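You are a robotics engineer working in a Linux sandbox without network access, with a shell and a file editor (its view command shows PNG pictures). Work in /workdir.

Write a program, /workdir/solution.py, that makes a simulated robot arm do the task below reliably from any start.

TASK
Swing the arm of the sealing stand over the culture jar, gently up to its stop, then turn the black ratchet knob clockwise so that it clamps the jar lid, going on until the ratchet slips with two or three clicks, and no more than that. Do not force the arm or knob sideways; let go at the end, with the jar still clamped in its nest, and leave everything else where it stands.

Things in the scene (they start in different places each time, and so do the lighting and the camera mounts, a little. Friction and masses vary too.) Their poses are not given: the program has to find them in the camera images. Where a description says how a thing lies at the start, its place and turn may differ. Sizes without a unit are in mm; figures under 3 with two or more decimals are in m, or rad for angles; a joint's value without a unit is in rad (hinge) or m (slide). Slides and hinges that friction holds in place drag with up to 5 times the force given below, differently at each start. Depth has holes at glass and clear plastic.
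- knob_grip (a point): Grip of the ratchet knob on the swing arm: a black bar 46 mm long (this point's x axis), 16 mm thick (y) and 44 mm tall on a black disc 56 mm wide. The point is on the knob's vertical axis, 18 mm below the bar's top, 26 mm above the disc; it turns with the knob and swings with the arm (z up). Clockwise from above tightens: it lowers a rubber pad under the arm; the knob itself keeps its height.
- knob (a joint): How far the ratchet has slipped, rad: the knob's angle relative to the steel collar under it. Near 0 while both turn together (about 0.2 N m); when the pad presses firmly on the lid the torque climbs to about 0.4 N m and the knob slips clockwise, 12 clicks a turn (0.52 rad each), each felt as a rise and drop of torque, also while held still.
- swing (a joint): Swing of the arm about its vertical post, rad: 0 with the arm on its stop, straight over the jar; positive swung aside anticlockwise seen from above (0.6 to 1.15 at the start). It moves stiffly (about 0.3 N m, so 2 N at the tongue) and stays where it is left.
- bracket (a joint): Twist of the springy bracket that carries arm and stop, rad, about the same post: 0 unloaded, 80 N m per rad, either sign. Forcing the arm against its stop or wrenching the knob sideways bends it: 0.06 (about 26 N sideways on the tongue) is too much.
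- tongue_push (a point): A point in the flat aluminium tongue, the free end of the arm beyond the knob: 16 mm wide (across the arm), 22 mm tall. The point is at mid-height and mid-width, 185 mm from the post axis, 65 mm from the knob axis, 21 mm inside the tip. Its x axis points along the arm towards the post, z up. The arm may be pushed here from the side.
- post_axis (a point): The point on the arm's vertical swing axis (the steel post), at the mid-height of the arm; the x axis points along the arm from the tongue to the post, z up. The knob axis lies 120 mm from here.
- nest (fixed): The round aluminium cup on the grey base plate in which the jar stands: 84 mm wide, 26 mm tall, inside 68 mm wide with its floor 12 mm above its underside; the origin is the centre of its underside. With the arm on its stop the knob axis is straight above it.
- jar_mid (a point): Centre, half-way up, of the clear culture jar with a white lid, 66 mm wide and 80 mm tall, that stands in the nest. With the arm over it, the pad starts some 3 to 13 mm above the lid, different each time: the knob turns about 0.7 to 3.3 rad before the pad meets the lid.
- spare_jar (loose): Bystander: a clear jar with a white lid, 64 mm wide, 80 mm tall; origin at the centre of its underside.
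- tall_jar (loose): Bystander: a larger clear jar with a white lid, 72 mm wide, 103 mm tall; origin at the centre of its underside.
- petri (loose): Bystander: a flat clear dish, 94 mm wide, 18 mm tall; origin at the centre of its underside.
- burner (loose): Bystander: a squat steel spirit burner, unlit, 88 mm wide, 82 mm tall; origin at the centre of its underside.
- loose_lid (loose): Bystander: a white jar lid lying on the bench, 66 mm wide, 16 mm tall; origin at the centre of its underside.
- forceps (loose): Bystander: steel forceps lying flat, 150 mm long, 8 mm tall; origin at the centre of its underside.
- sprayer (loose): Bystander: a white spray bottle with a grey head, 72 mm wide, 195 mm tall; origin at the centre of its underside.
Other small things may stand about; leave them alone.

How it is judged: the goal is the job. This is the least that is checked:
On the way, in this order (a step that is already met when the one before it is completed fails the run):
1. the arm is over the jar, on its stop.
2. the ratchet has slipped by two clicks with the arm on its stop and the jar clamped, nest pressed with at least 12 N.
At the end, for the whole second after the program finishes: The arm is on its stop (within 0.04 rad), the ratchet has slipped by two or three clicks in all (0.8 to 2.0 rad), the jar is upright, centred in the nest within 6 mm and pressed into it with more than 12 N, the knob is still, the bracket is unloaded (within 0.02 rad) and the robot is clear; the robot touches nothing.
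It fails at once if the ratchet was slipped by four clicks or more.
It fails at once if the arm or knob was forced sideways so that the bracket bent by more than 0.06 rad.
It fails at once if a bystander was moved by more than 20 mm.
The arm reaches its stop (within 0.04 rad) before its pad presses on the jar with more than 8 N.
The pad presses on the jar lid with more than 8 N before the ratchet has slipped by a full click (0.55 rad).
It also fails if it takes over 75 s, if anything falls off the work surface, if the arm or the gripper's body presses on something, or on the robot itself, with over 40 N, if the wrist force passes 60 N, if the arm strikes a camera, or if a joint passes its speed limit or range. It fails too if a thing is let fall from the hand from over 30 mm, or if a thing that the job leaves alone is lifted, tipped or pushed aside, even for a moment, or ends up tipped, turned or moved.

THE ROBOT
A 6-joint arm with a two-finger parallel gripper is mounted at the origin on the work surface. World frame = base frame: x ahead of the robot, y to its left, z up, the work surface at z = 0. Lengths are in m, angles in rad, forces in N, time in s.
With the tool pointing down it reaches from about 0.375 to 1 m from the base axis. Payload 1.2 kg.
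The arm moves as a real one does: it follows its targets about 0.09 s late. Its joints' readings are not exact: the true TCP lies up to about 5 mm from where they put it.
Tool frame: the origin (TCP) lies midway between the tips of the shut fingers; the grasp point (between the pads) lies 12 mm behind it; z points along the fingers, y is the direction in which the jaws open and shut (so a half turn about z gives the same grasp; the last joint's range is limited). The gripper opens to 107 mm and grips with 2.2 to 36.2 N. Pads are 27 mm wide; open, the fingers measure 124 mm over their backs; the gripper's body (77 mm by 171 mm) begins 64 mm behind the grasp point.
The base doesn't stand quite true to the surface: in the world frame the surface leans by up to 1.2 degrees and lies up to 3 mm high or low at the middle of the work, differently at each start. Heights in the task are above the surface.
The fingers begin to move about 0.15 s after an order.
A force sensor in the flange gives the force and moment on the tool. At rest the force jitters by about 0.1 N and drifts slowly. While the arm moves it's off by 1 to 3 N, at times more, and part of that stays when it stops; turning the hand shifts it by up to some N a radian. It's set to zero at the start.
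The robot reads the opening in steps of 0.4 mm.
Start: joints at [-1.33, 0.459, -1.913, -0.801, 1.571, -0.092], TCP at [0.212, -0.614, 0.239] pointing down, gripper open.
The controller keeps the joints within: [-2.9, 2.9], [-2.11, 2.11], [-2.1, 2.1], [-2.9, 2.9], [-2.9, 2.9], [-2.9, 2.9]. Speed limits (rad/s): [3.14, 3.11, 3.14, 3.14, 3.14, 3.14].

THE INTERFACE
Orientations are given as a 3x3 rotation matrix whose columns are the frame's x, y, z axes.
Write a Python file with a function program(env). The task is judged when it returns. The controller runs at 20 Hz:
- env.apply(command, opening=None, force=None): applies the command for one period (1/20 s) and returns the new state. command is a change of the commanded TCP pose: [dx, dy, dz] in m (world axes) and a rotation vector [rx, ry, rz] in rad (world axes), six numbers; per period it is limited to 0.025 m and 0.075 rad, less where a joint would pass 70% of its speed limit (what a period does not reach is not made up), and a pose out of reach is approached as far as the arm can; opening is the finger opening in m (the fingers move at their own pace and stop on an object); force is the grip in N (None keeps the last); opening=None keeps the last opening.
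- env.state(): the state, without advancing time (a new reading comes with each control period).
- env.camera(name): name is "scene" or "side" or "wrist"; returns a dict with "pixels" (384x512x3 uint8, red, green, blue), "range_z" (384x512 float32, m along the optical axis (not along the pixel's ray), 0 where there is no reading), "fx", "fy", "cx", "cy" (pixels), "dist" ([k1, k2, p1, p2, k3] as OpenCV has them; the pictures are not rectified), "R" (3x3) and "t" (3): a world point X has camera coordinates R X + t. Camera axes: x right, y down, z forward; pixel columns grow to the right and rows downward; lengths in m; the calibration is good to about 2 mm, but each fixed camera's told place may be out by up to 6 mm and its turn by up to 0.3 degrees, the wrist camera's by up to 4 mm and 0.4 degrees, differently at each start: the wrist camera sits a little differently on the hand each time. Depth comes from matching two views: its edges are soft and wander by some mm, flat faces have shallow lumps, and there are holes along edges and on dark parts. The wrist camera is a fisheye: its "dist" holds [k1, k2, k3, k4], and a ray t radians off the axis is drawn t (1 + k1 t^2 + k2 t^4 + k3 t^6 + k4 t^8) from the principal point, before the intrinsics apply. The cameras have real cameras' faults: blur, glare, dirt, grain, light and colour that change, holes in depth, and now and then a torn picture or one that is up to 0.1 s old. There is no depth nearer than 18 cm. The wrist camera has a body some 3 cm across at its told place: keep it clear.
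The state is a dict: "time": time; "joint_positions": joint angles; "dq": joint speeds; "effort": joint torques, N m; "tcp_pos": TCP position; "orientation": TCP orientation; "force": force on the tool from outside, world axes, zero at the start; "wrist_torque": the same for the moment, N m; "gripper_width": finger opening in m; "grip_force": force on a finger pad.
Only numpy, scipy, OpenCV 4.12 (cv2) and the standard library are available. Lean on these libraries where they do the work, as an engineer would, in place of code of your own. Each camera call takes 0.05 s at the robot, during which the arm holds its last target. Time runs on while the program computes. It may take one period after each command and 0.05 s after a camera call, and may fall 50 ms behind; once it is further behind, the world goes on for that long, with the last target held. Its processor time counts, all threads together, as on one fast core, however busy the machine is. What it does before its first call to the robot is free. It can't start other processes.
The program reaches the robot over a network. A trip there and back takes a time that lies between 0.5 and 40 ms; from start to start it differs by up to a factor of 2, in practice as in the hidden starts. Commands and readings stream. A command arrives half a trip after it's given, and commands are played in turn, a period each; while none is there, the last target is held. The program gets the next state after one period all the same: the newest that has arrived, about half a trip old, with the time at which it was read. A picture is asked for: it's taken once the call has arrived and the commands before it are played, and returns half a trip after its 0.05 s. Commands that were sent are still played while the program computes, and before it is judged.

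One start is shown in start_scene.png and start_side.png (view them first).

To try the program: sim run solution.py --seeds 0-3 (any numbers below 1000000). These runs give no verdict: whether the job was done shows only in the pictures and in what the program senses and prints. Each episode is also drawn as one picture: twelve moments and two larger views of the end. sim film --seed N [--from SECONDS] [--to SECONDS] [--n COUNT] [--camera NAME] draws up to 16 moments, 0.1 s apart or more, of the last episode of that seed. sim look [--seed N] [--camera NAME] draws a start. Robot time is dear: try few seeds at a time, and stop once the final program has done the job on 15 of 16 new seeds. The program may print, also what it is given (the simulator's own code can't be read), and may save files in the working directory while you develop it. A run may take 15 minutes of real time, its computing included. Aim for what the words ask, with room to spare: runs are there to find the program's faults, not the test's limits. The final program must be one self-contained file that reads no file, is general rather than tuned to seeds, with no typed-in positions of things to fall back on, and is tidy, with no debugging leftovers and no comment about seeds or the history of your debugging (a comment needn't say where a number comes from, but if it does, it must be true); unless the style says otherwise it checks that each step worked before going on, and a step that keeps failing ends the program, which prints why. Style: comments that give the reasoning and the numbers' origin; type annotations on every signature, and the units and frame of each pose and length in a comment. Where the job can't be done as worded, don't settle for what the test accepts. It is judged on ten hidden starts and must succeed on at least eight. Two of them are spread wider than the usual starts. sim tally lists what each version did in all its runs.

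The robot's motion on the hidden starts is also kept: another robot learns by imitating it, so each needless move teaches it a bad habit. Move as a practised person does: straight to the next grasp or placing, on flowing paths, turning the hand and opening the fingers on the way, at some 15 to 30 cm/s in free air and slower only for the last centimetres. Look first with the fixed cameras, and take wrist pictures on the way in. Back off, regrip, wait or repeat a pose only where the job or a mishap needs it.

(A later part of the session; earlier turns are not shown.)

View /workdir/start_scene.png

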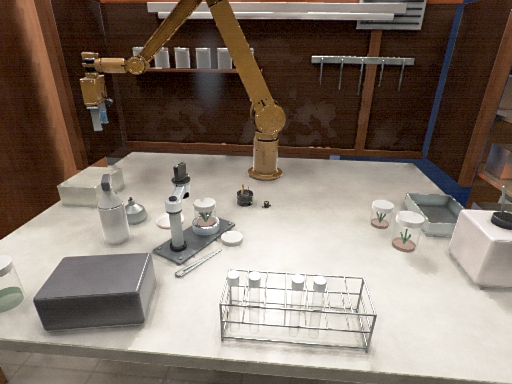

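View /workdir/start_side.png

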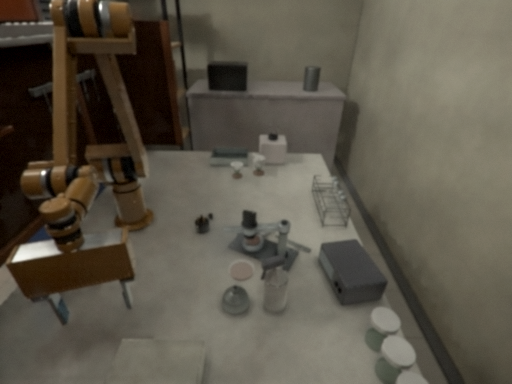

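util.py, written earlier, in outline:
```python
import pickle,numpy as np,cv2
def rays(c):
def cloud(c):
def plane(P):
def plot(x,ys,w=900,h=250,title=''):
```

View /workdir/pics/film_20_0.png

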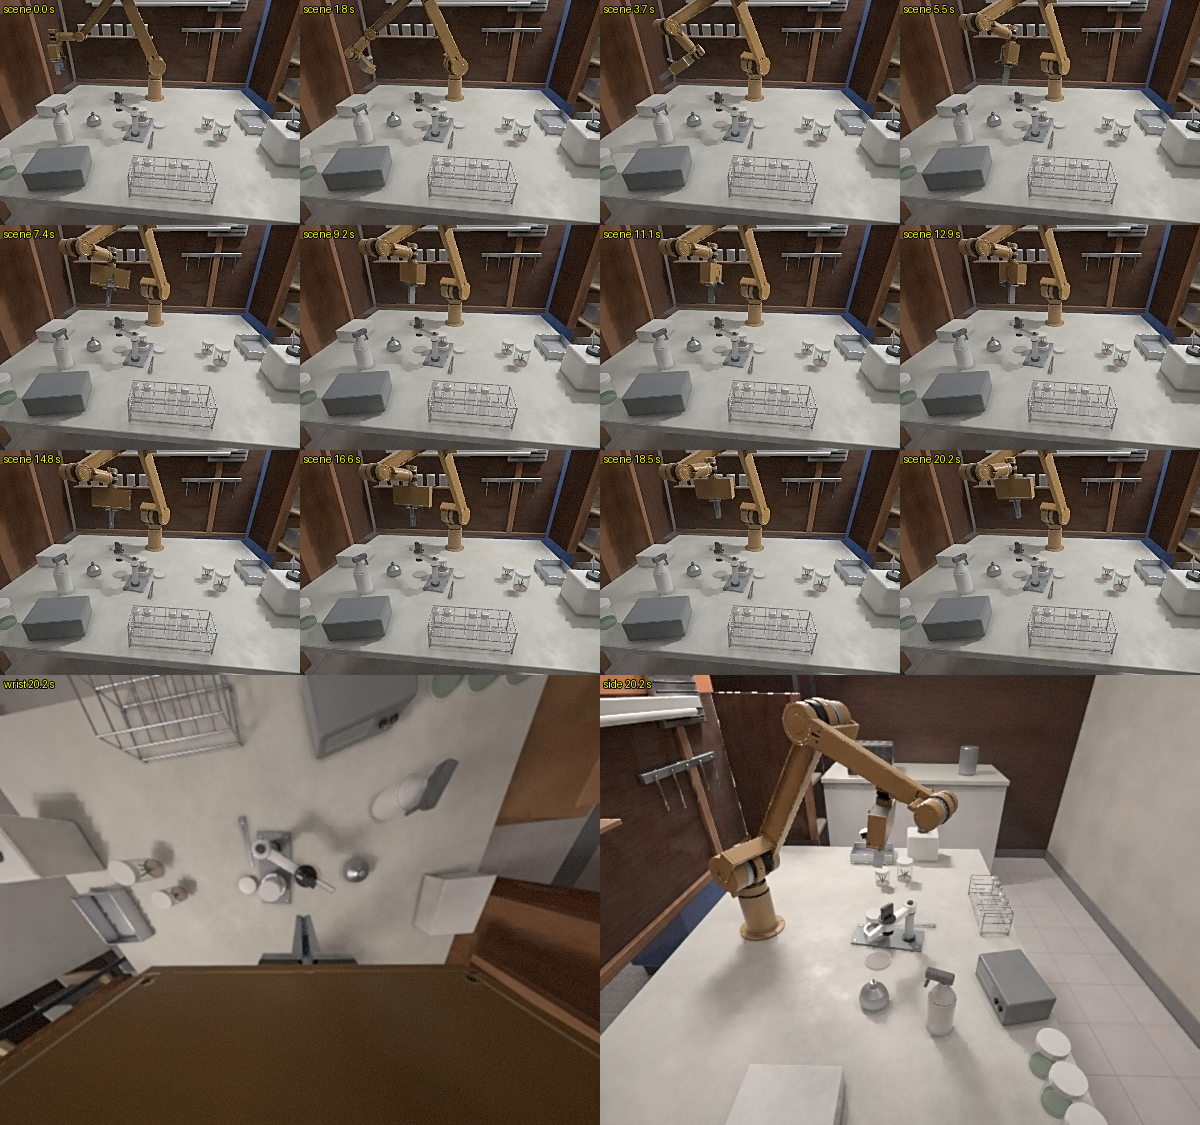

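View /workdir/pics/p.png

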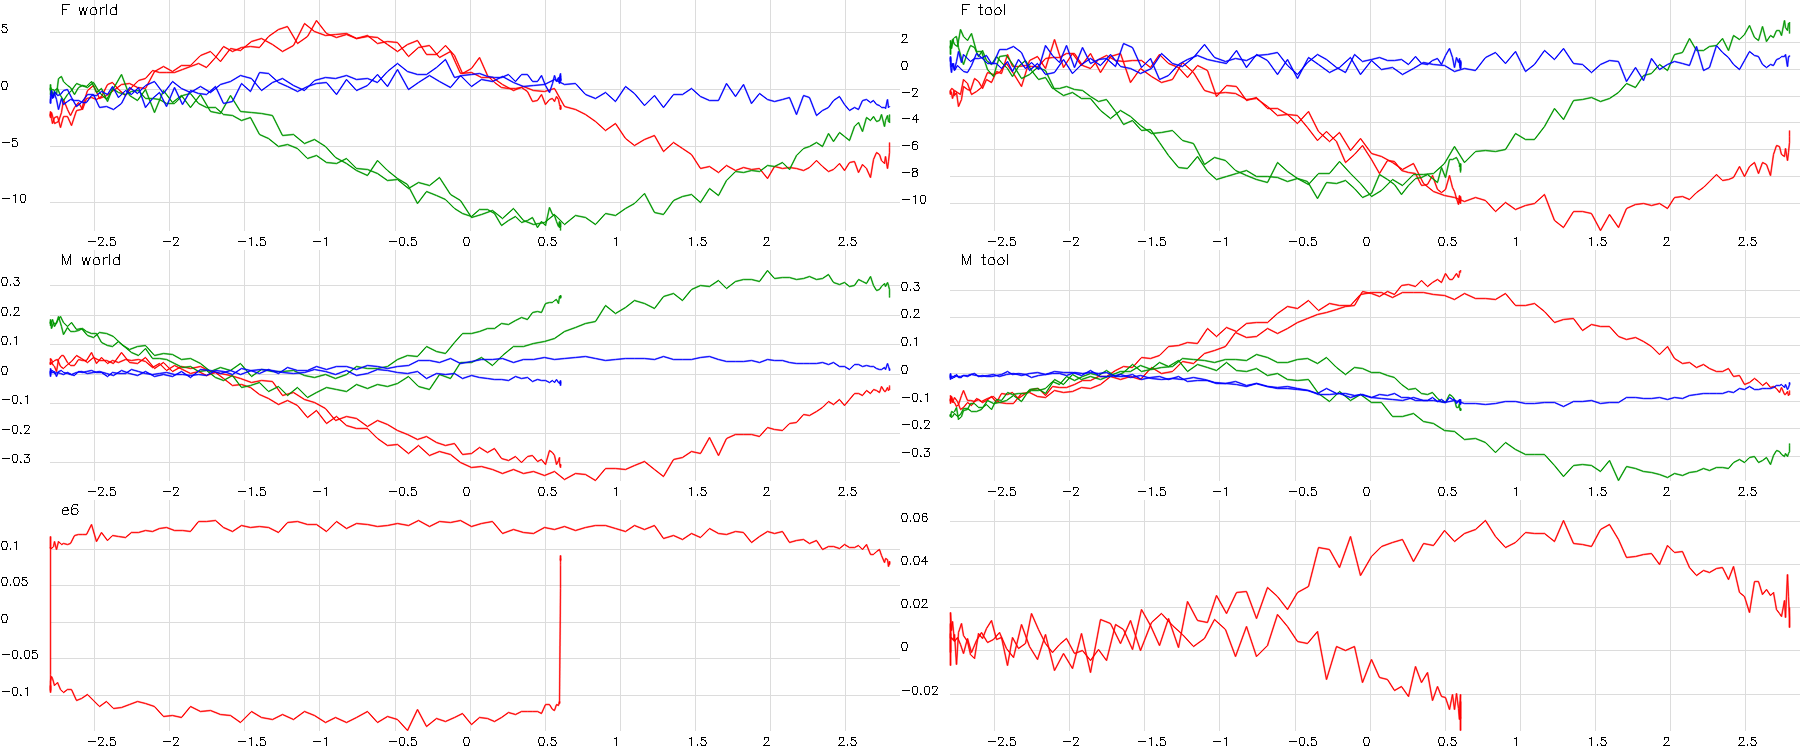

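```bash
cd /workdir; cat > v5.py <<'E'
from util import *
import glob
np.set_printoptions(suppress=True,precision=4,linewidth=220)
Ls=[[s for q,s in pickle.load(open('data/ex2.pkl','rb'))[0]]]+[pickle.load(open(f,'rb'))['log'] for f in sorted(glob.glob('data/ex1*'))]
sk=lambda a:np.cross(np.eye(3),a)
for S in Ls:
  R,F,M=[np.array([s[k] for s in S]) for k in('orientation','force','wrist_torque')];I=np.broadcast_to(np.eye(3),R.shape)
  for n in(104,130,1000):
    def fit(A,Y,l):
        a=A[:n].reshape(-1,A.shape[2]);k=np.linalg.solve(a.T@a+l*np.eye(a.shape[1]),a.T@Y[:n].ravel());return k,(A@k-Y)
    k,e=fit(np.concatenate([I,R],2),F,1e-2);a=k[:3]
    k2,e2=fit(np.concatenate([I,R,-sk(a)@R,-sk([0,0,1.])@R],2),M,1e-2)
    k3,e3=fit(np.concatenate([R,-sk(a)@R,-sk([0,0,1.])@R],2),M,1e-2)
    print(n,k,np.sqrt((e**2).mean(0)),'\n  ',k2,np.sqrt((e2**2).mean(0)),'\n  ',k3,np.sqrt((e3**2).mean(0)))
E
python3 v5.py
```

```text
104 [-1.3357 -5.7441  0.1698 -5.1322 -3.0203  0.6667] [0.5526 0.6159 0.6168] 
   [-0.0095  0.0079 -0.0052  0.095  -0.1602 -0.0577  0.0021 -0.0089  0.03    0.0056  0.0025 -0.6517] [0.0149 0.0138 0.0086] 
   [ 0.0866 -0.18   -0.0548  0.0037 -0.0077  0.0316  0.0222 -0.006  -0.6651] [0.0143 0.0144 0.0098]
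130 [-1.3633 -5.7634  0.204  -5.1256 -3.0302  0.6134] [0.5549 0.6187 0.6046] 
   [-0.0077  0.0064 -0.0058  0.0969 -0.1729 -0.0608  0.0013 -0.0097  0.0309  0.0139  0.0047 -0.6595] [0.0148 0.0127 0.0106] 
   [ 0.0925 -0.1894 -0.0577  0.0022 -0.009   0.0322  0.0289 -0.0019 -0.6685] [0.0143 0.0132 0.0091]
1000 [-1.3151 -5.6874  0.2769 -5.088  -2.9858  0.6497] [0.5514 0.6132 0.6046] 
   [ 0.0005  0.0055 -0.0004  0.0953 -0.1792 -0.0551  0.0028 -0.009   0.0322  0.0151  0.0021 -0.668 ] [0.0138 0.0123 0.0081] 
   [ 0.089  -0.1915 -0.0548  0.0027 -0.009   0.0324  0.0255 -0.0042 -0.6785] [0.0138 0.0129 0.0084]
104 [-1.4262 -5.6163 -0.6662 -5.2491 -2.9119 -0.1295] [0.5922 0.6509 0.622 ] 
   [ 0.0075  0.0036 -0.0687  0.0591 -0.0738 -0.1249  0.0029 -0.0096  0.0333 -0.0886 -0.0364 -0.3328] [0.0186 0.0188 0.006 ] 
   [ 0.0597 -0.073  -0.0567  0.003  -0.0096  0.0315 -0.0903 -0.0313 -0.1279] [0.0215 0.0194 0.0059]
130 [-1.3506 -5.658   3.1465 -5.2893 -2.89    3.6398] [0.5915 0.6892 0.6171] 
   [-0.2338  0.0651 -0.0483  0.0294 -0.0932 -0.1105  0.0035 -0.0104 -0.0093 -0.0829 -0.0291 -0.4773] [0.0176 0.0169 0.0059] 
   [ 0.0323 -0.0644 -0.0552  0.0025 -0.0096  0.031  -0.1106 -0.0201 -0.2816] [0.0208 0.0178 0.0066]
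1000 [-1.5786 -5.6536 -4.5372 -5.2119 -2.9916 -4.0822] [0.597  0.6357 0.6175] 
   [ 0.225  -0.0533 -0.0507  0.1264 -0.0603 -0.1032  0.0029 -0.0084  0.0724 -0.0903 -0.0119 -0.5584] [0.0158 0.0157 0.0061] 
   [ 0.0997 -0.0692 -0.0588  0.0037 -0.0093  0.0314 -0.0799 -0.0329 -0.4469] [0.017  0.0165 0.0057]
104 [-1.1864  0.39    0.4437  1.0993 -0.781   0.5754] [0.6957 0.6321 0.7288] 
   [ 0.0473  0.0796 -0.0234  0.0152  0.0343 -0.0349 -0.      0.0098 -0.0789 -0.0283  0.0316 -0.3772] [0.0154 0.0126 0.0078] 
   [ 0.0261  0.0372 -0.0182  0.0011  0.016   0.0031 -0.0328  0.0158 -0.7638] [0.0145 0.0117 0.008 ]
130 [-0.9523  0.5171  4.6558  1.0384 -0.4922  4.781 ] [0.7137 0.6286 0.7282] 
   [ 0.0823  0.1494  0.0116  0.0541  0.0519  0.0067 -0.003   0.0043 -0.1535 -0.0345  0.0323 -0.0846] [0.0143 0.011  0.0077] 
   [ 0.0676  0.053  -0.0154 -0.0014  0.0147  0.0015 -0.0438 -0.0025 -0.755 ] [0.0148 0.0112 0.0074]
1000 [-1.1916  0.2687 -0.0129  1.0082 -0.8472  0.1038] [0.6943 0.625  0.7278] 
   [ 0.0134  0.0034  0.0997  0.047   0.0615  0.0848  0.0017  0.0132 -0.0016 -0.0493  0.0537 -0.6292] [0.014  0.0109 0.0074] 
   [ 0.0448  0.061  -0.0152  0.0018  0.0134  0.0029 -0.058   0.0428 -0.8321] [0.0143 0.0111 0.0074]
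104 [-2.1944  3.6556  0.2305  3.6195 -1.3008  0.2756] [0.7003 0.6394 0.7796] 
   [ 0.01    0.008   0.0055  0.0056  0.0102 -0.0348  0.0149  0.0053  0.0057  0.0225  0.0029 -0.034 ] [0.0134 0.0134 0.0088] 
   [ 0.0054  0.0097 -0.0404  0.0149  0.0053  0.0087  0.0222  0.0032  0.0067] [0.0134 0.0132 0.0088]
130 [-2.1747  3.6384  0.3495  3.6062 -1.2975  0.4158] [0.7005 0.6385 0.7795] 
   [ 0.0241  0.0162 -0.0018  0.0015  0.0092 -0.037   0.0165  0.0043  0.0014  0.0196 -0.0021 -0.0381] [0.0135 0.0131 0.0079] 
   [ 0.0016  0.0087 -0.0353  0.0165  0.0044  0.0082  0.0195 -0.0018  0.0094] [0.0135 0.013  0.008 ]
1000 [-2.1767  3.6298 -0.3612  3.608  -1.3126 -0.3012] [0.7005 0.6383 0.7795] 
   [ 0.0154  0.01   -0.0483  0.0045  0.0004 -0.0847  0.0161  0.0046  0.004   0.0381  0.0048 -0.3038] [0.0131 0.0124 0.0079] 
   [ 0.0056 -0.0006 -0.0366  0.0161  0.0046  0.0085  0.0392  0.0061 -0.2694] [0.0132 0.0124 0.0079]
```

```bash
cd /workdir; cat > solution.py <<'E'
"""Swing the sealing stand's arm onto its stop and tighten its ratchet knob.

1. The fixed cameras find the stand; the hand goes over the tongue, turning its wrist over.
2. Wrist pictures give the post, the arm, the knob's bar and the jar more exactly.
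3. The shut fingers push the tongue along its arc until the stop is felt.
4. The hand takes the bar and turns it, yielding sideways, until the clicks are felt.

Units are m, rad, s, N and N m throughout. Frames:
  world  the robot's base frame;
  bench  the world frame levelled so that the work surface is z = 0;
  tool   origin at the TCP, z along the fingers, y along the jaws' travel.
"""
from __future__ import annotations

from dataclasses import dataclass
from typing import Any, Callable

import cv2
import numpy as np
from scipy.interpolate import BSpline
from scipy.optimize import least_squares
from scipy.spatial.transform import Rotation

Array = np.ndarray
UP = np.array([0.0, 0.0, 1.0])
PERIOD = 0.05

# Link lengths, m, fitted to logged joint angles and TCP poses.
SHOULDER_HEIGHT, SIDE_OFFSET, UPPER_ARM, FOREARM = 0.2636, 0.06, 0.5184, 0.3792
WRIST_LINK, HAND_LENGTH = 0.1538, 0.2178
JOINT_RANGE = np.array([2.9, 2.11, 2.1, 2.9, 2.9, 2.9]) - 0.02  # as given, less a margin
SENSOR_TO_TCP = 0.17  # m along tool z

# The stand, m. Radii about the post and the bar's size are from the task's description.
KNOB_RADIUS, TIP_RADIUS, TONGUE_HALF_WIDTH = 0.120, 0.206, 0.008
BAR_HALF_SIZE = np.array([0.023, 0.008])
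DISC_RADIUS, LID_RADIUS = 0.028, 0.033
# Measured in wrist depth pictures, m; the heights are bench z of the top faces.
BEAM_HALF_WIDTH, HUB_RADIUS = 0.0125, 0.022
ARM_TOP, DISC_TOP, BAR_TOP, LID_TOP = 0.156, 0.172, 0.216, 0.105

# Where the TCP works, m; the heights are bench z.
VIEW_HEIGHT = 0.29  # keeps the knob well beyond the wrist camera's 0.18 m blind range
PUSH_RADIUS = 0.183  # from the post: the fingers stay between the disc and the tongue's tip
PUSH_HEIGHT = ARM_TOP - 0.014  # finger tips a little below the tongue's mid-height
PUSH_LEAN = 0.35  # rad away from the knob, so that the gripper's body clears it by 2 cm
GRIP_HEIGHT = BAR_TOP - 0.018 - 0.012  # puts the grasp point on knob_grip
CLEAR_HEIGHT = BAR_TOP + 0.022  # finger tips pass over the bar

FREE_SPEED, NEAR_SPEED = 0.25, 0.08  # m/s in free air and for the last centimetres
TURN_SPEED = 1.4  # rad/s; the controller allows 1.5
WRIST_END = 2.84  # rad, how far the last joint is used either way
GRIP_FORCE = 36.0  # N; on 27 mm pads this holds nearly 1 N m, over twice the ratchet's torque
BAR_OPENING = 0.046  # m, 15 mm of room on either side of the bar
SPIN_OPENING = 0.066  # m, lets the jaws turn round the bar's 49 mm diagonal
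CLICK = np.pi / 6


class StepFailed(Exception):
    """A step did not work; the message says why."""


# ---------------------------------------------------------------- geometry

def about(axis: str, angle: float | Array) -> Array:
    """Rotation matrix (or a stack of them) about a coordinate axis."""
    return Rotation.from_euler(axis, angle).as_matrix()


def turned(rotvec: Array) -> Array:
    """Rotation matrix (or a stack of them) of a rotation vector."""
    return Rotation.from_rotvec(rotvec).as_matrix()


def heading(angle: float | Array) -> Array:
    """Level unit vector(s) at an angle anticlockwise from x."""
    return np.stack([np.cos(angle), np.sin(angle), np.zeros_like(angle)], -1)


def pointing_down(yaw: float) -> Array:
    """Tool orientation with z straight down and x along heading(yaw)."""
    return about("z", yaw) @ np.diag([1.0, -1.0, -1.0])


def smoothstep(s: float | Array) -> Array:
    s = np.clip(s, 0.0, 1.0)
    return s * s * (3 - 2 * s)


def rounded(corners: list[Array], count: int = 41) -> Array:
    """Points on a curve from the first corner to the last that rounds off those between."""
    knots = np.r_[0, 0, np.linspace(0, 1, len(corners) - 1), 1, 1]
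    return BSpline(knots, np.array(corners), 2)(np.linspace(0, 1, count))


def forward(q: Array) -> tuple[Array, Array]:
    """World TCP positions (n, 3) and orientations (n, 3, 3) of joint angles (n, 6)."""
    base = about("z", q[:, 0])
    upper = base @ about("y", q[:, 1])
    fore = upper @ about("y", -q[:, 2])
    link = fore @ about("y", q[:, 3] - np.pi / 2)
    tool = link @ about("x", q[:, 4] + np.pi / 2) @ about("z", q[:, 5])
    position = (SHOULDER_HEIGHT * UP + SIDE_OFFSET * base[..., 1] + UPPER_ARM * upper[..., 2]
                + FOREARM * fore[..., 2] + WRIST_LINK * link[..., 0] + HAND_LENGTH * tool[..., 2])
    return position, tool


def inverse(position: Array, tool: Array) -> Array:
    """Joint angles (n, 6) of world TCP poses, with the wrist link pointing back at the base.

    At the start the link points outwards, and the elbow's range then keeps an upright hand
    0.6 m from the base at the knob's height. With the link turned over it spans 0.3 to 0.66 m.
    """
    centre = position - HAND_LENGTH * tool[..., 2]
    out = np.sqrt(centre[:, 0] ** 2 + centre[:, 1] ** 2 - SIDE_OFFSET ** 2)
    q1 = np.arctan2(centre[:, 1], centre[:, 0]) - np.arctan2(SIDE_OFFSET, out)
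    m = about("z", -q1) @ tool
    pitch = np.pi + np.arctan2(-m[:, 0, 2], -m[:, 2, 2])
    q5 = -np.pi / 2 - np.arcsin(m[:, 1, 2])
    q6 = np.arctan2(m[:, 1, 0], m[:, 1, 1])
    x = out - WRIST_LINK * np.cos(pitch)  # joint 4 from the shoulder, in the arm's plane
    z = centre[:, 2] + WRIST_LINK * np.sin(pitch) - SHOULDER_HEIGHT
    cosine = (x * x + z * z - UPPER_ARM ** 2 - FOREARM ** 2) / (2 * UPPER_ARM * FOREARM)
    bend = np.arccos(np.where(abs(cosine) < 1, cosine, np.nan))
    q2 = np.arctan2(x, z) - np.arctan2(FOREARM * np.sin(bend), UPPER_ARM + FOREARM * cosine)
    return np.stack([q1, q2, -bend, pitch + np.pi / 2 - q2 - bend, q5, q6], -1)


def in_range(q: Array) -> Array:
    return (abs(q) <= JOINT_RANGE).all(-1)


def within_reach(position: Array, tool: Array) -> Array:
    """The world orientation `tool`, tipped to or from the base no more than the joints need."""
    if in_range(inverse(position[None], tool[None]))[0]:
        return tool
    tips = np.linspace(-0.6, 0.6, 241)
    across = heading(np.arctan2(position[1], position[0]) + np.pi / 2)
    tools = turned(tips[:, None] * across) @ tool
    good = in_range(inverse(position[None], tools))
    if not good.any():
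        raise StepFailed(f"{position.round(3)} is out of reach")
    return tools[good][abs(tips[good]).argmin()]


# ---------------------------------------------------------------- robot

class Robot:
    """Keeps the commanded world TCP pose, times paths and corrects the force sensor."""

    def __init__(self, env: Any) -> None:
        self.env = env
        self.free_air: list[dict] = []  # states read with nothing touching the hand
        self.force_fit, self.moment_fit = np.zeros(6), np.zeros(9)
        self.take_pose()

    def take_pose(self) -> None:
        """At rest, take the pose that is read as the commanded one."""
        self.state = self.env.state()
        self.position, self.tool = self.state["tcp_pos"].copy(), self.state["orientation"].copy()

    def joints(self) -> Array:
        """Commanded joint angles, once the wrist is turned over."""
        return inverse(self.position[None], self.tool[None])[0]

    def step(self, position: Array, tool: Array, opening: float | None = None) -> None:
        """Command a world TCP pose for one period."""
        turn = Rotation.from_matrix(tool @ self.tool.T).as_rotvec()
        self.state = self.env.apply(np.r_[position - self.position, turn], opening, GRIP_FORCE)
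        self.position, self.tool = position, tool

    def hold(self, periods: int = 1, opening: float | None = None) -> None:
        for _ in range(periods):
            self.step(self.position, self.tool, opening)

    def follow(self, path: Array, opening: Callable[[Array], float], ramp: float = 0.25,
               slow_end: float = 0.0, free_above: float = np.inf) -> None:
        """Run through joint waypoints (n, 6) in one flowing move.

        `opening` gives the jaws' opening for a world position. The speed builds and dies away
        over `ramp` s and is low for the last `slow_end` m. States read above world height
        `free_above` are kept for calibrating the force sensor.
        """
        positions, tools = forward(path)
        lengths = np.linalg.norm(np.diff(positions, axis=0), axis=1)
        angles = Rotation.from_matrix(tools[1:] @ tools[:-1].transpose(0, 2, 1)).magnitude()
        to_go = np.cumsum(lengths[::-1])[::-1]
        speed = np.interp(to_go, [slow_end, 2 * slow_end + 1e-6], [NEAR_SPEED, FREE_SPEED])
        due = np.r_[0, np.cumsum(np.maximum(lengths / speed, angles / TURN_SPEED))]
        count = int(np.ceil((due[-1] + ramp) / PERIOD))
        t = (np.arange(count) + 0.5) * PERIOD
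        progress = np.cumsum(smoothstep(np.minimum(t, t[::-1]) / ramp))
        progress *= due[-1] / progress[-1]
        timed = np.stack([np.interp(progress, due, joint) for joint in path.T], -1)
        for position, tool in zip(*forward(timed)):
            self.step(position, tool, opening(position))
            if self.state["tcp_pos"][2] > free_above:
                self.free_air.append(self.state)

    def offset_terms(self, tool: Array) -> tuple[Array, Array]:
        """Regressors of the sensor's force and moment offsets at world orientation(s) `tool`.

        In logged free motion the force offset is one vector fixed in the world plus one fixed
        in the tool. The moment offset is a vector fixed in the tool, plus the moments of that
        world force and of gravity on levers fixed in the tool.
        """
        eye = np.eye(3)
        levers = [np.cross(eye, force) @ tool for force in (self.force_fit[:3], UP)]
        return (np.concatenate([np.broadcast_to(eye, tool.shape), tool], -1),
                np.concatenate([tool, *levers], -1))

    def calibrate(self) -> None:
        """Fit the sensor's offsets to all free motion so far; it needs no move of its own."""
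        def ridge(terms: Array, key: str) -> Array:
            a = terms.reshape(-1, terms.shape[-1])
            b = np.concatenate([state[key] for state in self.free_air])
            return np.linalg.solve(a.T @ a + 0.01 * np.eye(a.shape[1]), a.T @ b)

        tools = np.array([state["orientation"] for state in self.free_air])
        self.force_fit = ridge(self.offset_terms(tools)[0], "force")
        self.moment_fit = ridge(self.offset_terms(tools)[1], "wrist_torque")

    def feel(self) -> tuple[Array, float]:
        """World force on the finger tips, and the torque that resists turning clockwise.

        Sideways force is taken from the moment on the hand's long lever, which is several
        times quieter than the force reading itself.
        """
        tool = self.state["orientation"]
        axis = tool[:, 2]
        force_terms, moment_terms = self.offset_terms(tool)
        force = self.state["force"] - force_terms @ self.force_fit
        moment = self.state["wrist_torque"] - moment_terms @ self.moment_fit
        return np.cross(moment, axis) / SENSOR_TO_TCP + (force @ axis) * axis, -moment @ axis


# ---------------------------------------------------------------- vision

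@dataclass
class Bench:
    """Pose of the bench frame in the world."""
    origin: Array
    axes: Array

    def to_world(self, points: Array) -> Array:
        return points @ self.axes.T + self.origin

    def from_world(self, points: Array) -> Array:
        return (points - self.origin) @ self.axes


@dataclass
class Stand:
    """The sealing stand in the bench frame. Arm angles are headings from tongue to post."""
    bench: Bench
    post: Array  # foot of the post's axis, m
    arm: float  # the arm as found
    stop: float  # the arm when it is over the jar
    bar: float = 0.0  # the knob's bar relative to the arm

    def on_arm(self, angle: float, radius: float, height: float) -> Array:
        """Bench point `radius` from the post along the arm, when that stands at `angle`."""
        return self.post - radius * heading(angle) + height * UP


def point_cloud(picture: dict, pixels: tuple[slice, slice]) -> Array:
    """World points (n, 3) of the chosen rows and columns that have a depth reading."""
    depth = picture["range_z"][pixels]
    rows, columns = (np.arange(n)[part] for n, part in zip(picture["range_z"].shape, pixels))
    i, j = np.nonzero(depth > 0)
    if len(i) == 0:
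        return np.zeros((0, 3))
    lens = cv2.fisheye if len(picture["dist"]) == 4 else cv2
    rays = lens.undistortPoints(np.c_[columns[j], rows[i]].astype(float)[:, None],
                                *intrinsics(picture))[:, 0]
    return (np.c_[rays, np.ones(len(i))] * depth[i, j, None] - picture["t"]) @ picture["R"]


def intrinsics(picture: dict) -> tuple[Array, Array]:
    matrix = [[picture["fx"], 0, picture["cx"]], [0, picture["fy"], picture["cy"]], [0, 0, 1]]
    return np.array(matrix, float), np.array(picture["dist"], float)


def wrist_pixels(picture: dict, points: Array) -> Array:
    """Columns and rows (n, 2) at which the wrist camera draws world points (n, 3)."""
    seen = points @ picture["R"].T + picture["t"]
    return cv2.fisheye.distortPoints((seen[:, :2] / seen[:, 2:])[:, None],
                                     *intrinsics(picture))[:, 0]


def in_workspace(points: Array) -> Array:
    """Those points that lie ahead of the robot's own column and within its reach."""
    radius = np.hypot(points[:, 0], points[:, 1])
    return points[(points[:, 0] > 0.15) & (radius > 0.25) & (radius < 1.0)]


def find_bench(picture: dict) -> Bench:
    """Fit the work surface as this camera sees it, which cancels its error in height and tilt."""
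    points = in_workspace(point_cloud(picture, np.s_[::6, ::6]))
    terms, plane = np.c_[points[:, :2], np.ones(len(points))], np.zeros(3)
    for band in (0.03, 0.015, 0.008, 0.004):  # m; the first covers the largest lean and offset
        near = abs(terms @ plane - points[:, 2]) < band
        if near.sum() < 50:
            raise StepFailed("the work surface is not in view")
        plane = np.linalg.lstsq(terms[near], points[near, 2], rcond=None)[0]
    return Bench(plane[2] * UP, turned(np.array([plane[1], -plane[0], 0.0])))


def find_stand(env: Any) -> Stand:
    """Find the stand to about a centimetre by its shape in the fixed cameras' depth."""
    pictures = [env.camera(name) for name in ("scene", "side")]
    benches = [find_bench(picture) for picture in pictures]
    points = np.vstack([bench.from_world(in_workspace(point_cloud(picture, np.s_[:, :])))
                        for bench, picture in zip(benches, pictures)])
    cell, corner = 0.005, np.array([-0.2, -1.3])  # plan-view grid round the workspace, bench m

    def index(where: Array) -> tuple[Array, Array]:
        cells = ((where[..., :2] - corner) / cell).astype(int)
        return cells[..., 0], cells[..., 1]

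    def filled(low: float, high: float, width: int) -> Array:
        """Share of cells, in a square `width` cells wide, with a point between two heights."""
        grid = np.zeros((300, 520), np.float32)
        grid[index(points[(points[:, 2] > low) & (points[:, 2] < high)])] = 1
        return cv2.blur(grid, (width, width))

    arm_map = filled(ARM_TOP - 0.021, ARM_TOP + 0.014, 3)
    knob_map = filled(DISC_TOP + 0.01, BAR_TOP + 0.014, 5)
    post_map = filled(0.04, 0.12, 7)  # above the base plate and below the arm
    lid_map = filled(LID_TOP - 0.015, LID_TOP + 0.01, 11)

    # Try each cell at knob height as the knob, with an arm through it and a post at its end.
    cells = np.argwhere(knob_map > 0.15)
    if len(cells) == 0:
        raise StepFailed("nothing as tall as the knob is on the bench")
    knobs = np.c_[(cells + 0.5) * cell + corner, np.zeros(len(cells))][:, None]
    angles = np.arange(-np.pi, np.pi, 0.05)
    along = heading(angles)
    score = np.mean([arm_map[index(knobs + d * along)] for d in np.linspace(-0.08, 0.12, 11)], 0)
    score *= np.sqrt(abs(post_map[index(knobs + KNOB_RADIUS * along)] * knob_map[index(knobs)]))
    if score.max() < 0.2:  # the stand scored 0.5 and more in trial pictures
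        raise StepFailed("the sealing stand was not found")
    i, j = np.unravel_index(score.argmax(), score.shape)
    post = knobs[i, 0] + KNOB_RADIUS * along[j]
    stops = angles[j] - np.arange(0.4, 1.4, 0.02)  # a little wider than the given swing
    stop = stops[lid_map[index(post - KNOB_RADIUS * heading(stops))].argmax()]
    return Stand(benches[0], post, angles[j], stop)


def outside_box(points: Array, half_size: Array) -> Array:
    """Distance of plan-view points from a rectangle centred on the origin; 0 inside it."""
    return np.linalg.norm(np.maximum(abs(points[..., :2]) - half_size, 0), axis=-1)


def outside_disc(points: Array, radius: float) -> Array:
    """Distance of plan-view points from a disc centred on the origin; 0 inside it."""
    return np.maximum(np.hypot(points[..., 0], points[..., 1]) - radius, 0)


def measure_stand(env: Any, rough: Stand) -> Stand:
    """Fit the outlines of the stand's top faces to a wrist picture taken from above.

    Only points that spill over an outline count against it, so holes in the depth do no harm.
    """
    picture = env.camera("wrist")
    bench = find_bench(picture)
    # Work on the window round the sector that the arm sweeps, to keep the pause short.
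    sector = [rough.on_arm(angle, radius, height) for height in (LID_TOP, BAR_TOP)
              for angle in (rough.arm + 0.2, rough.arm - 0.8, rough.arm - 1.6)
              for radius in (-0.04, TIP_RADIUS + 0.02)]
    window = wrist_pixels(picture, rough.bench.to_world(np.array(sector))).clip(0).astype(int)
    (left, top), (right, bottom) = window.min(0), window.max(0)
    points = bench.from_world(point_cloud(picture, np.s_[top:bottom, left:right]))
    post = bench.from_world(rough.bench.to_world(rough.post + ARM_TOP * UP)) * [1, 1, 0]

    height = points[:, 2]
    local = (points - post) @ about("z", rough.arm)  # origin at the post, x along the arm
    to_knob, to_middle = KNOB_RADIUS * heading(0.0), TIP_RADIUS / 2 * heading(0.0)
    slack, inset = 0.02, 0.001  # m: the rough pose's error; outlines shrunk so both sides bear
    near_arm = outside_box(local + to_middle, np.array([TIP_RADIUS / 2, 0])) < HUB_RADIUS + slack
    near_knob = outside_disc(local + to_knob, DISC_RADIUS) < slack
    arm = points[near_arm & (abs(height - ARM_TOP - 0.002) < 0.007)][::2]
    disc = points[near_knob & (abs(height - DISC_TOP) < 0.004)]
    bar = points[near_knob & (abs(height - BAR_TOP) < 0.008)]
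    swing = -np.arctan2(-local[:, 1], -local[:, 0])
    on_lid = ((abs(np.hypot(local[:, 0], local[:, 1]) - KNOB_RADIUS) < LID_RADIUS + slack)
              & (swing > 0.15) & (swing < 1.8) & (abs(height - LID_TOP) < 0.015))
    if len(arm) < 150 or len(bar) < 100 or on_lid.sum() < 200:
        raise StepFailed("the wrist camera sees too little of the arm, the knob or the lid")
    lid = points[on_lid & (abs(height - np.median(height[on_lid])) < 0.004)][::2]

    def spill(x: Array) -> Array:
        """x: post x and y, arm angle, bar angle relative to the arm."""
        foot, axes = np.r_[x[:2], 0], about("z", x[2])
        a = (arm - foot) @ axes
        arm_spill = np.minimum.reduce([
            outside_box(a + to_middle, np.array([TIP_RADIUS / 2, TONGUE_HALF_WIDTH]) - inset),
            outside_box(a + to_knob / 2, np.array([KNOB_RADIUS / 2, BEAM_HALF_WIDTH]) - inset),
            outside_disc(a, HUB_RADIUS - inset),
            outside_disc(a + to_knob, DISC_RADIUS + 0.004)])  # the disc's blurred rim
        disc_spill = outside_disc((disc - foot) @ axes + to_knob, DISC_RADIUS - inset)
        b = ((bar - foot) @ axes + to_knob) @ about("z", x[3])
        return np.r_[arm_spill, disc_spill, outside_box(b, BAR_HALF_SIZE - inset)]

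    def fit(residuals: Callable[[Array], Array], start: Array) -> Any:
        return least_squares(residuals, start, loss="soft_l1", f_scale=inset, x_scale="jac",
                             ftol=1e-4, gtol=None, max_nfev=25)

    long_axis = np.linalg.eigh(np.cov(bar[:, :2].T))[1][:, 1]
    body = fit(spill, np.r_[post[:2], rough.arm, np.arctan2(*long_axis[::-1]) - rough.arm])
    jar = fit(lambda x: outside_disc(lid[:, :2] - x, LID_RADIUS - inset), lid[:, :2].mean(0))
    reach = body.x[:2] - jar.x
    opened = (body.x[2] - np.arctan2(reach[1], reach[0])) % (2 * np.pi)
    stray = max(np.mean(part > 0.004) for part in (body.fun, body.fun[-len(bar):], jar.fun))
    if stray > 0.1 or abs(np.linalg.norm(reach) - KNOB_RADIUS) > 0.007:
        raise StepFailed("the wrist picture does not match the stand's shape")
    return Stand(bench, np.r_[body.x[:2], 0], body.x[2], body.x[2] - opened, body.x[3])


def look(attempt: Callable[[], Stand]) -> Stand:
    """Give a look three tries: a torn or holed picture is seldom followed by another."""
    for _ in range(2):
        try:
            return attempt()
        except StepFailed as failure:
            print(f"Looking again: {failure}.")
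    return attempt()


# ---------------------------------------------------------------- swinging the arm

def push_pose(stand: Stand, angle: float) -> tuple[Array, Array]:
    """World TCP pose at which the shut fingers touch the tongue of an arm at `angle`.

    The hand keeps one yaw, with the camera on the jar's side, and leans away from the knob.
    """
    ahead = heading(angle + np.pi / 2)  # bench direction in which the tongue goes
    face = stand.on_arm(angle, PUSH_RADIUS, PUSH_HEIGHT) - TONGUE_HALF_WIDTH * ahead
    tool = stand.bench.axes @ turned(-PUSH_LEAN * ahead) @ pointing_down(stand.arm + np.pi / 2)
    face, ahead = stand.bench.to_world(face), stand.bench.axes @ ahead
    # The shut tips are about 27 by 14 mm; their leading corner touches first.
    position = face - (abs(ahead @ tool) @ [0.0135, 0.007, 0.0]) * ahead
    return position, within_reach(position, tool)


def joint_path(positions: Array, tools: Array) -> Array:
    """Joint waypoints for world TCP poses, the hand tipped wherever the reach demands it."""
    beyond = ~in_range(inverse(positions, tools))
    tools = tools.copy()
    for i in np.flatnonzero(beyond):
        tools[i] = within_reach(positions[i], tools[i])
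    return inverse(positions, tools)


RUN_UP = 0.11  # rad of the arm's swing: the fingers come down 20 mm behind the tongue


def go_over_tongue(robot: Robot, stand: Stand) -> None:
    """One sweep in joint space from the start to above the tongue; it turns the wrist over."""
    position, tool = push_pose(stand, stand.arm + RUN_UP)
    position = position + (VIEW_HEIGHT - PUSH_HEIGHT) * UP
    goal = joint_path(position[None], tool[None])[0]
    s = np.linspace(0, 1, 81)
    path = robot.state["joint_positions"] + s[:, None] * (goal - robot.state["joint_positions"])
    # The hand dips as it turns over: raise the shoulder until it clears stand and spray bottle.
    while forward(path[16:65])[0][:, 2].min() < VIEW_HEIGHT - 0.02:
        path[:, 1] -= 0.02 * np.sin(np.pi * s)
    robot.follow(path, lambda _: 0.0, ramp=0.5, free_above=-np.inf)
    robot.hold(2)  # the arm runs 0.09 s late, and the picture should be sharp
    if abs(robot.state["joint_positions"] - goal).max() > 0.15:
        raise StepFailed("the wrist did not turn over")
    robot.calibrate()


def swing_to_stop(robot: Robot, stand: Stand) -> None:
    """Come down behind the tongue and push it round until the stop is felt."""
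    angle = stand.arm + 0.05
    start, tool = push_pose(stand, angle)
    behind = push_pose(stand, stand.arm + RUN_UP)[0]
    positions = rounded([robot.position, behind + 0.04 * UP, behind, start])
    turn = Rotation.from_matrix(tool @ robot.tool.T).as_rotvec()
    share = (positions[:, 2] - positions[0, 2]) / (start[2] - positions[0, 2])
    robot.follow(joint_path(positions, turned(share[:, None] * turn) @ robot.tool),
                 lambda _: 0.0, slow_end=0.02)

    speed, drag = 0.0, []
    while True:
        to_go = (angle - stand.stop) * PUSH_RADIUS
        speed = min(speed + 0.015, np.clip(3.0 * (to_go - 0.004), 0.009, 0.15))
        angle -= speed * PERIOD / PUSH_RADIUS
        robot.step(*push_pose(stand, angle))
        push = -robot.feel()[0] @ heading(angle + np.pi / 2)
        LOG.append(("push", to_go, push, speed))
        if to_go > 0.008:
            drag.append(push)
        elif push > np.median(drag[-10:]) + 3.0:
            break
        if push > 18.0 or to_go < -0.02:
            raise StepFailed("no stop")


# ---------------------------------------------------------------- turning the knob

def go_to_knob(robot: Robot, stand: Stand) -> None:
    """Hop from the tongue down over the bar, winding the wrist back on the way."""
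    up, ahead = stand.bench.axes[:, 2], stand.bench.axes @ heading(stand.stop + np.pi / 2)
    grip = stand.bench.to_world(stand.on_arm(stand.stop, KNOB_RADIUS, GRIP_HEIGHT))
    tool = stand.bench.axes @ pointing_down(stand.stop + stand.bar)
    q = inverse(grip[None], tool[None])
    # Of the two grasps half a turn apart, take the one that leaves more clockwise travel.
    q[0, 5] = (q[0, 5] + WRIST_END) % np.pi - WRIST_END
    if not in_range(q)[0]:
        raise StepFailed("the knob is out of an upright hand's reach")
    wind = q[0, 5] - robot.joints()[5]
    unwound = forward(q)[1][0] @ about("z", -wind)
    right = Rotation.from_matrix(unwound @ robot.tool.T).as_rotvec()

    off = robot.position - 0.008 * ahead
    positions = rounded([robot.position, off + 0.004 * up, off + (CLEAR_HEIGHT - PUSH_HEIGHT - 0.03) * up,
                         off + (CLEAR_HEIGHT - PUSH_HEIGHT) * up,
                         grip + (CLEAR_HEIGHT - GRIP_HEIGHT) * up, grip + 0.025 * up, grip], 61)
    gone = np.r_[0, np.cumsum(np.linalg.norm(np.diff(positions, axis=0), axis=1))]
    winding = smoothstep((gone - 0.025) / (gone[-1] - 0.05))
    righting = smoothstep((gone - 0.035) / (gone[-1] - 0.06))
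    tools = turned(righting[:, None] * right) @ robot.tool @ about("z", winding * wind)
    opened = robot.position[2] + 0.035
    robot.follow(joint_path(positions, tools), lambda p: BAR_OPENING if p[2] > opened else 0.0,
                 slow_end=0.025, free_above=grip[2] + 0.03)
    robot.calibrate()


LOG = []


def tighten(robot: Robot, stand: Stand) -> None:
    up, ahead = stand.bench.axes[:, 2], stand.bench.axes @ heading(stand.stop + np.pi / 2)
    total = 0.0

    def step(w, opening):
        f, tq = robot.feel()
        LOG.append(("turn", robot.state["time"], total + robot.state["joint_positions"][5], tq, *f, *robot.position,
                    robot.state["effort"][5], robot.state["gripper_width"], w, *robot.state["tcp_pos"]))
        f = f + (2.0 * ahead if opening == 0 else 0)
        robot.step(robot.position + np.clip(f * 0.0004, -.015, .015) * PERIOD, robot.tool @ about("z", w * PERIOD), opening)
        return tq

    for _ in range(20):
        step(0, 0)
    after = 0
    for _ in range(400):
        tq = step(0.6, 0)
        if tq > 0.35 or after:
            after += 0.03
        if after > 1.65:
            break
        if robot.joints()[5] > WRIST_END:
            for _ in range(20):
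                step(0, SPIN_OPENING)
            for _ in range(50):
                total += np.pi / 50
                step(-np.pi / 2.5, SPIN_OPENING)
            for _ in range(25):
                step(0, 0)
    for _ in range(8):
        step(0, 0)
    for _ in range(15):
        step(0, BAR_OPENING)
    for _ in range(15):
        robot.step(robot.position + 0.004 * up, robot.tool)


def program(env: Any) -> None:
    cv2.setNumThreads(1)
    robot = Robot(env)
    try:
        rough = look(lambda: find_stand(env))
        go_over_tongue(robot, rough)
        stand = look(lambda: measure_stand(env, rough))
        LOG.append(("stand", vars(rough) | {"bench": vars(rough.bench)}, vars(stand) | {"bench": vars(stand.bench)}))
        robot.take_pose()
        swing_to_stop(robot, stand)
        go_to_knob(robot, stand)
        tighten(robot, stand)
    except StepFailed as failure:
        print(f"Stopped: {failure}.")
E
cat > tail.py <<'E'

_program=program
class _Env:
    def __init__(s,e): s.e=e;s.log=[];s.pics=[]
    def state(s): return s.e.state()
    def apply(s,c,opening=None,force=None):
        r=s.e.apply(c,opening,force);s.log.append((c,opening,r));return r
    def camera(s,n):
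        r=s.e.camera(n);s.pics.append((n,r));return r
def program(env):
    import pickle
    e=_Env(env)
    try: _program(e)
    finally:
        tag='%05d'%(abs(e.pics[0][1]['t'][0])*1e7%1e5);print('tag',tag)
        pickle.dump(dict(log=e.log,pics=e.pics,LOG=LOG),open(f'/workdir/data/run_{tag}.pkl','wb'))
E
cat > off.py <<'E'
import pickle,time,numpy as np,solution as S
np.set_printoptions(suppress=True,precision=3,linewidth=200)
class E:
    def __init__(s,d): s.d=d
    def camera(s,n): return s.d[n][0]
q=np.array([[.2,.6,-1.4,2.4,-1.3,.7]]);print(S.inverse(*S.forward(q)))
for k in range(16):
    d=pickle.load(open(f'data/cap{k}.pkl','rb'));t=time.process_time();r=S.find_stand(E(d));t=time.process_time()-t
    if k==0: print(S.forward(d['state']['joint_positions'][None]),d['state']['orientation'])
    print(k,r.post,round(r.arm,2),round(r.stop,2),round(t,3),np.linalg.norm(r.on_arm(r.stop,.12,0)).round(3),[S.inverse(*[x[None] for x in S.push_pose(r,a)])[0] for a in(r.arm,r.stop)], S.push_pose(r,r.stop)[1][:,2])
import glob
for f in glob.glob('data/ex1*'):
    d=pickle.load(open(f,'rb'));e=E(dict(scene=d['cams'],side=d['cams'][1:],wrist=[d['pics'][2][1]]));r=S.find_stand(e);t=time.process_time();m=S.measure_stand(e,r);print(time.process_time()-t,r.post,m.post,r.arm,m.arm,r.stop,m.stop,m.bar)
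E
OMP_NUM_THREADS=1 python3 off.py
```

```text
[[ 0.2  0.6 -1.4  2.4 -1.3  0.7]]
(array([[ 0.212, -0.614,  0.238]]), array([[[ 0.327, -0.945, -0.   ],
        [-0.945, -0.327,  0.001],
        [-0.001, -0.   , -1.   ]]])) [[ 0.327 -0.945 -0.   ]
 [-0.945 -0.327  0.001]
 [-0.001 -0.    -1.   ]]
0 [ 0.546 -0.064  0.   ] 0.96 -0.12 0.075 0.43 [array([-0.729,  0.846, -1.496,  2.426, -1.926, -0.125]), array([-0.394,  0.495, -2.078,  1.87 , -1.662,  0.234])] [ 0.28  -0.018 -0.96 ]
1 [ 0.606 -0.129  0.   ] 0.16 -0.66 0.073 0.514 [array([-0.657,  0.659, -1.822,  1.994, -1.84 ,  0.791]), array([-0.141,  0.612, -1.871,  1.924, -1.418,  1.251])] [ 0.273 -0.193 -0.942]
2 [ 0.621 -0.018  0.   ] 0.91 0.05 0.059 0.502 [array([-0.56 ,  0.867, -1.389,  2.431, -1.909,  0.108]), array([-0.3  ,  0.568, -1.9  ,  1.928, -1.682,  0.38 ])] [ 0.328  0.014 -0.945]
3 [ 0.596 -0.103  0.   ] 0.91 0.09 0.077 0.49 [array([-0.731,  0.912, -1.353,  2.46 , -1.936, -0.073]), array([-0.584,  0.594, -1.934,  1.891, -1.8  ,  0.113])] [ 0.36   0.034 -0.932]
4 [0.686 0.092 0.   ] 1.16 0.48 0.064 0.58 [array([-0.343,  1.039, -1.044,  2.619, -1.916,  0.074]), array([-0.226,  0.741, -1.607,  2.109, -1.793,  0.217])] [ 0.289  0.16  -0.944]
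5 [ 0.65  -0.008  0.   ] 0.21 -0.67 0.059 0.56 [array([-0.359,  0.642, -1.795,  1.985, -1.769,  1.035]), array([ 0.158,  0.706, -1.666,  2.101, -1.331,  1.493])] [ 0.265 -0.199 -0.944]
6 [ 0.619 -0.034  0.   ] 0.56 -0.12 0.055 0.501 [array([-0.559,  0.733, -1.655,  2.18 , -1.88 ,  0.478]), array([-0.238,  0.561, -1.926,  1.892, -1.611,  0.782])] [ 0.328 -0.038 -0.944]
7 [0.618 0.035 0.   ] 0.41 -0.39 0.063 0.513 [array([-0.386,  0.631, -1.834,  1.998, -1.836,  0.812]), array([ 0.125,  0.589, -1.875,  1.935, -1.417,  1.266])] [ 0.322 -0.114 -0.94 ]
8 [0.62  0.105 0.   ] 0.76 0.08 0.064 0.509 [array([-0.321,  0.734, -1.659,  2.152, -1.872,  0.517]), array([ 0.01 ,  0.576, -1.915,  1.878, -1.59 ,  0.825])] [ 0.336  0.022 -0.941]
9 [ 0.674 -0.089  0.   ] 0.71 -0.21 0.058 0.56 [array([-0.615,  0.918, -1.284,  2.436, -1.911,  0.263]), array([-0.283,  0.645, -1.76 ,  1.972, -1.601,  0.586])] [ 0.324 -0.063 -0.944]
10 [0.665 0.121 0.   ] 0.46 -0.22 0.057 0.567 [array([-0.157,  0.678, -1.725,  2.003, -1.761,  0.982]), array([ 0.237,  0.669, -1.742,  1.972, -1.404,  1.32 ])] [ 0.35  -0.087 -0.933]
11 [0.696 0.07  0.   ] 1.11 0.57 0.072 0.595 [array([-0.369,  1.035, -1.035,  2.618, -1.912,  0.099]), array([-0.294,  0.785, -1.514,  2.192, -1.828,  0.198])] [ 0.277  0.182 -0.943]
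12 [ 0.589 -0.094  0.   ] 0.71 -0.25 0.054 0.477 [array([-0.72 ,  0.801, -1.556,  2.296, -1.915,  0.151]), array([-0.325,  0.527, -2.016,  1.814, -1.591,  0.54 ])] [ 0.336 -0.092 -0.937]
13 [0.615 0.041 0.   ] 0.46 -0.3 0.064 0.506 [array([-0.381,  0.654, -1.809,  2.02 , -1.83 ,  0.763]), array([ 0.092,  0.589, -1.898,  1.91 , -1.444,  1.184])] [ 0.318 -0.097 -0.943]
14 [0.655 0.044 0.   ] 0.81 -0.09 0.056 0.539 [array([-0.437,  0.841, -1.465,  2.295, -1.921,  0.347]), array([-0.052,  0.611, -1.845,  1.904, -1.576,  0.714])] [ 0.345 -0.013 -0.939]
15 [0.661 0.106 0.   ] 1.71 0.77 0.063 0.575 [array([-0.29 ,  1.209, -0.627,  2.875, -1.915, -0.454]), array([-0.298,  0.782, -1.538,  2.209, -1.875, -0.409])] [ 0.255  0.235 -0.938]
0.016704147000000003 [ 0.602 -0.13   0.   ] [ 0.594 -0.129  0.   ] 0.10840734641019534 0.11251001022344463 -0.7315926535898051 -0.7216117032408833 2.4138054249831344
0.01549791800000011 [ 0.546 -0.059  0.   ] [ 0.543 -0.057  0.   ] 0.9584073464101923 0.9382731329823177 -0.1215926535898082 -0.13228586429499223 -0.04605285979750293
0.021677002000000112 [0.685 0.1   0.   ] [0.67  0.102 0.   ] 1.2084073464101914 1.196993173029053 0.40840734641019105 0.42293839641392084 -4.016907087672243
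```

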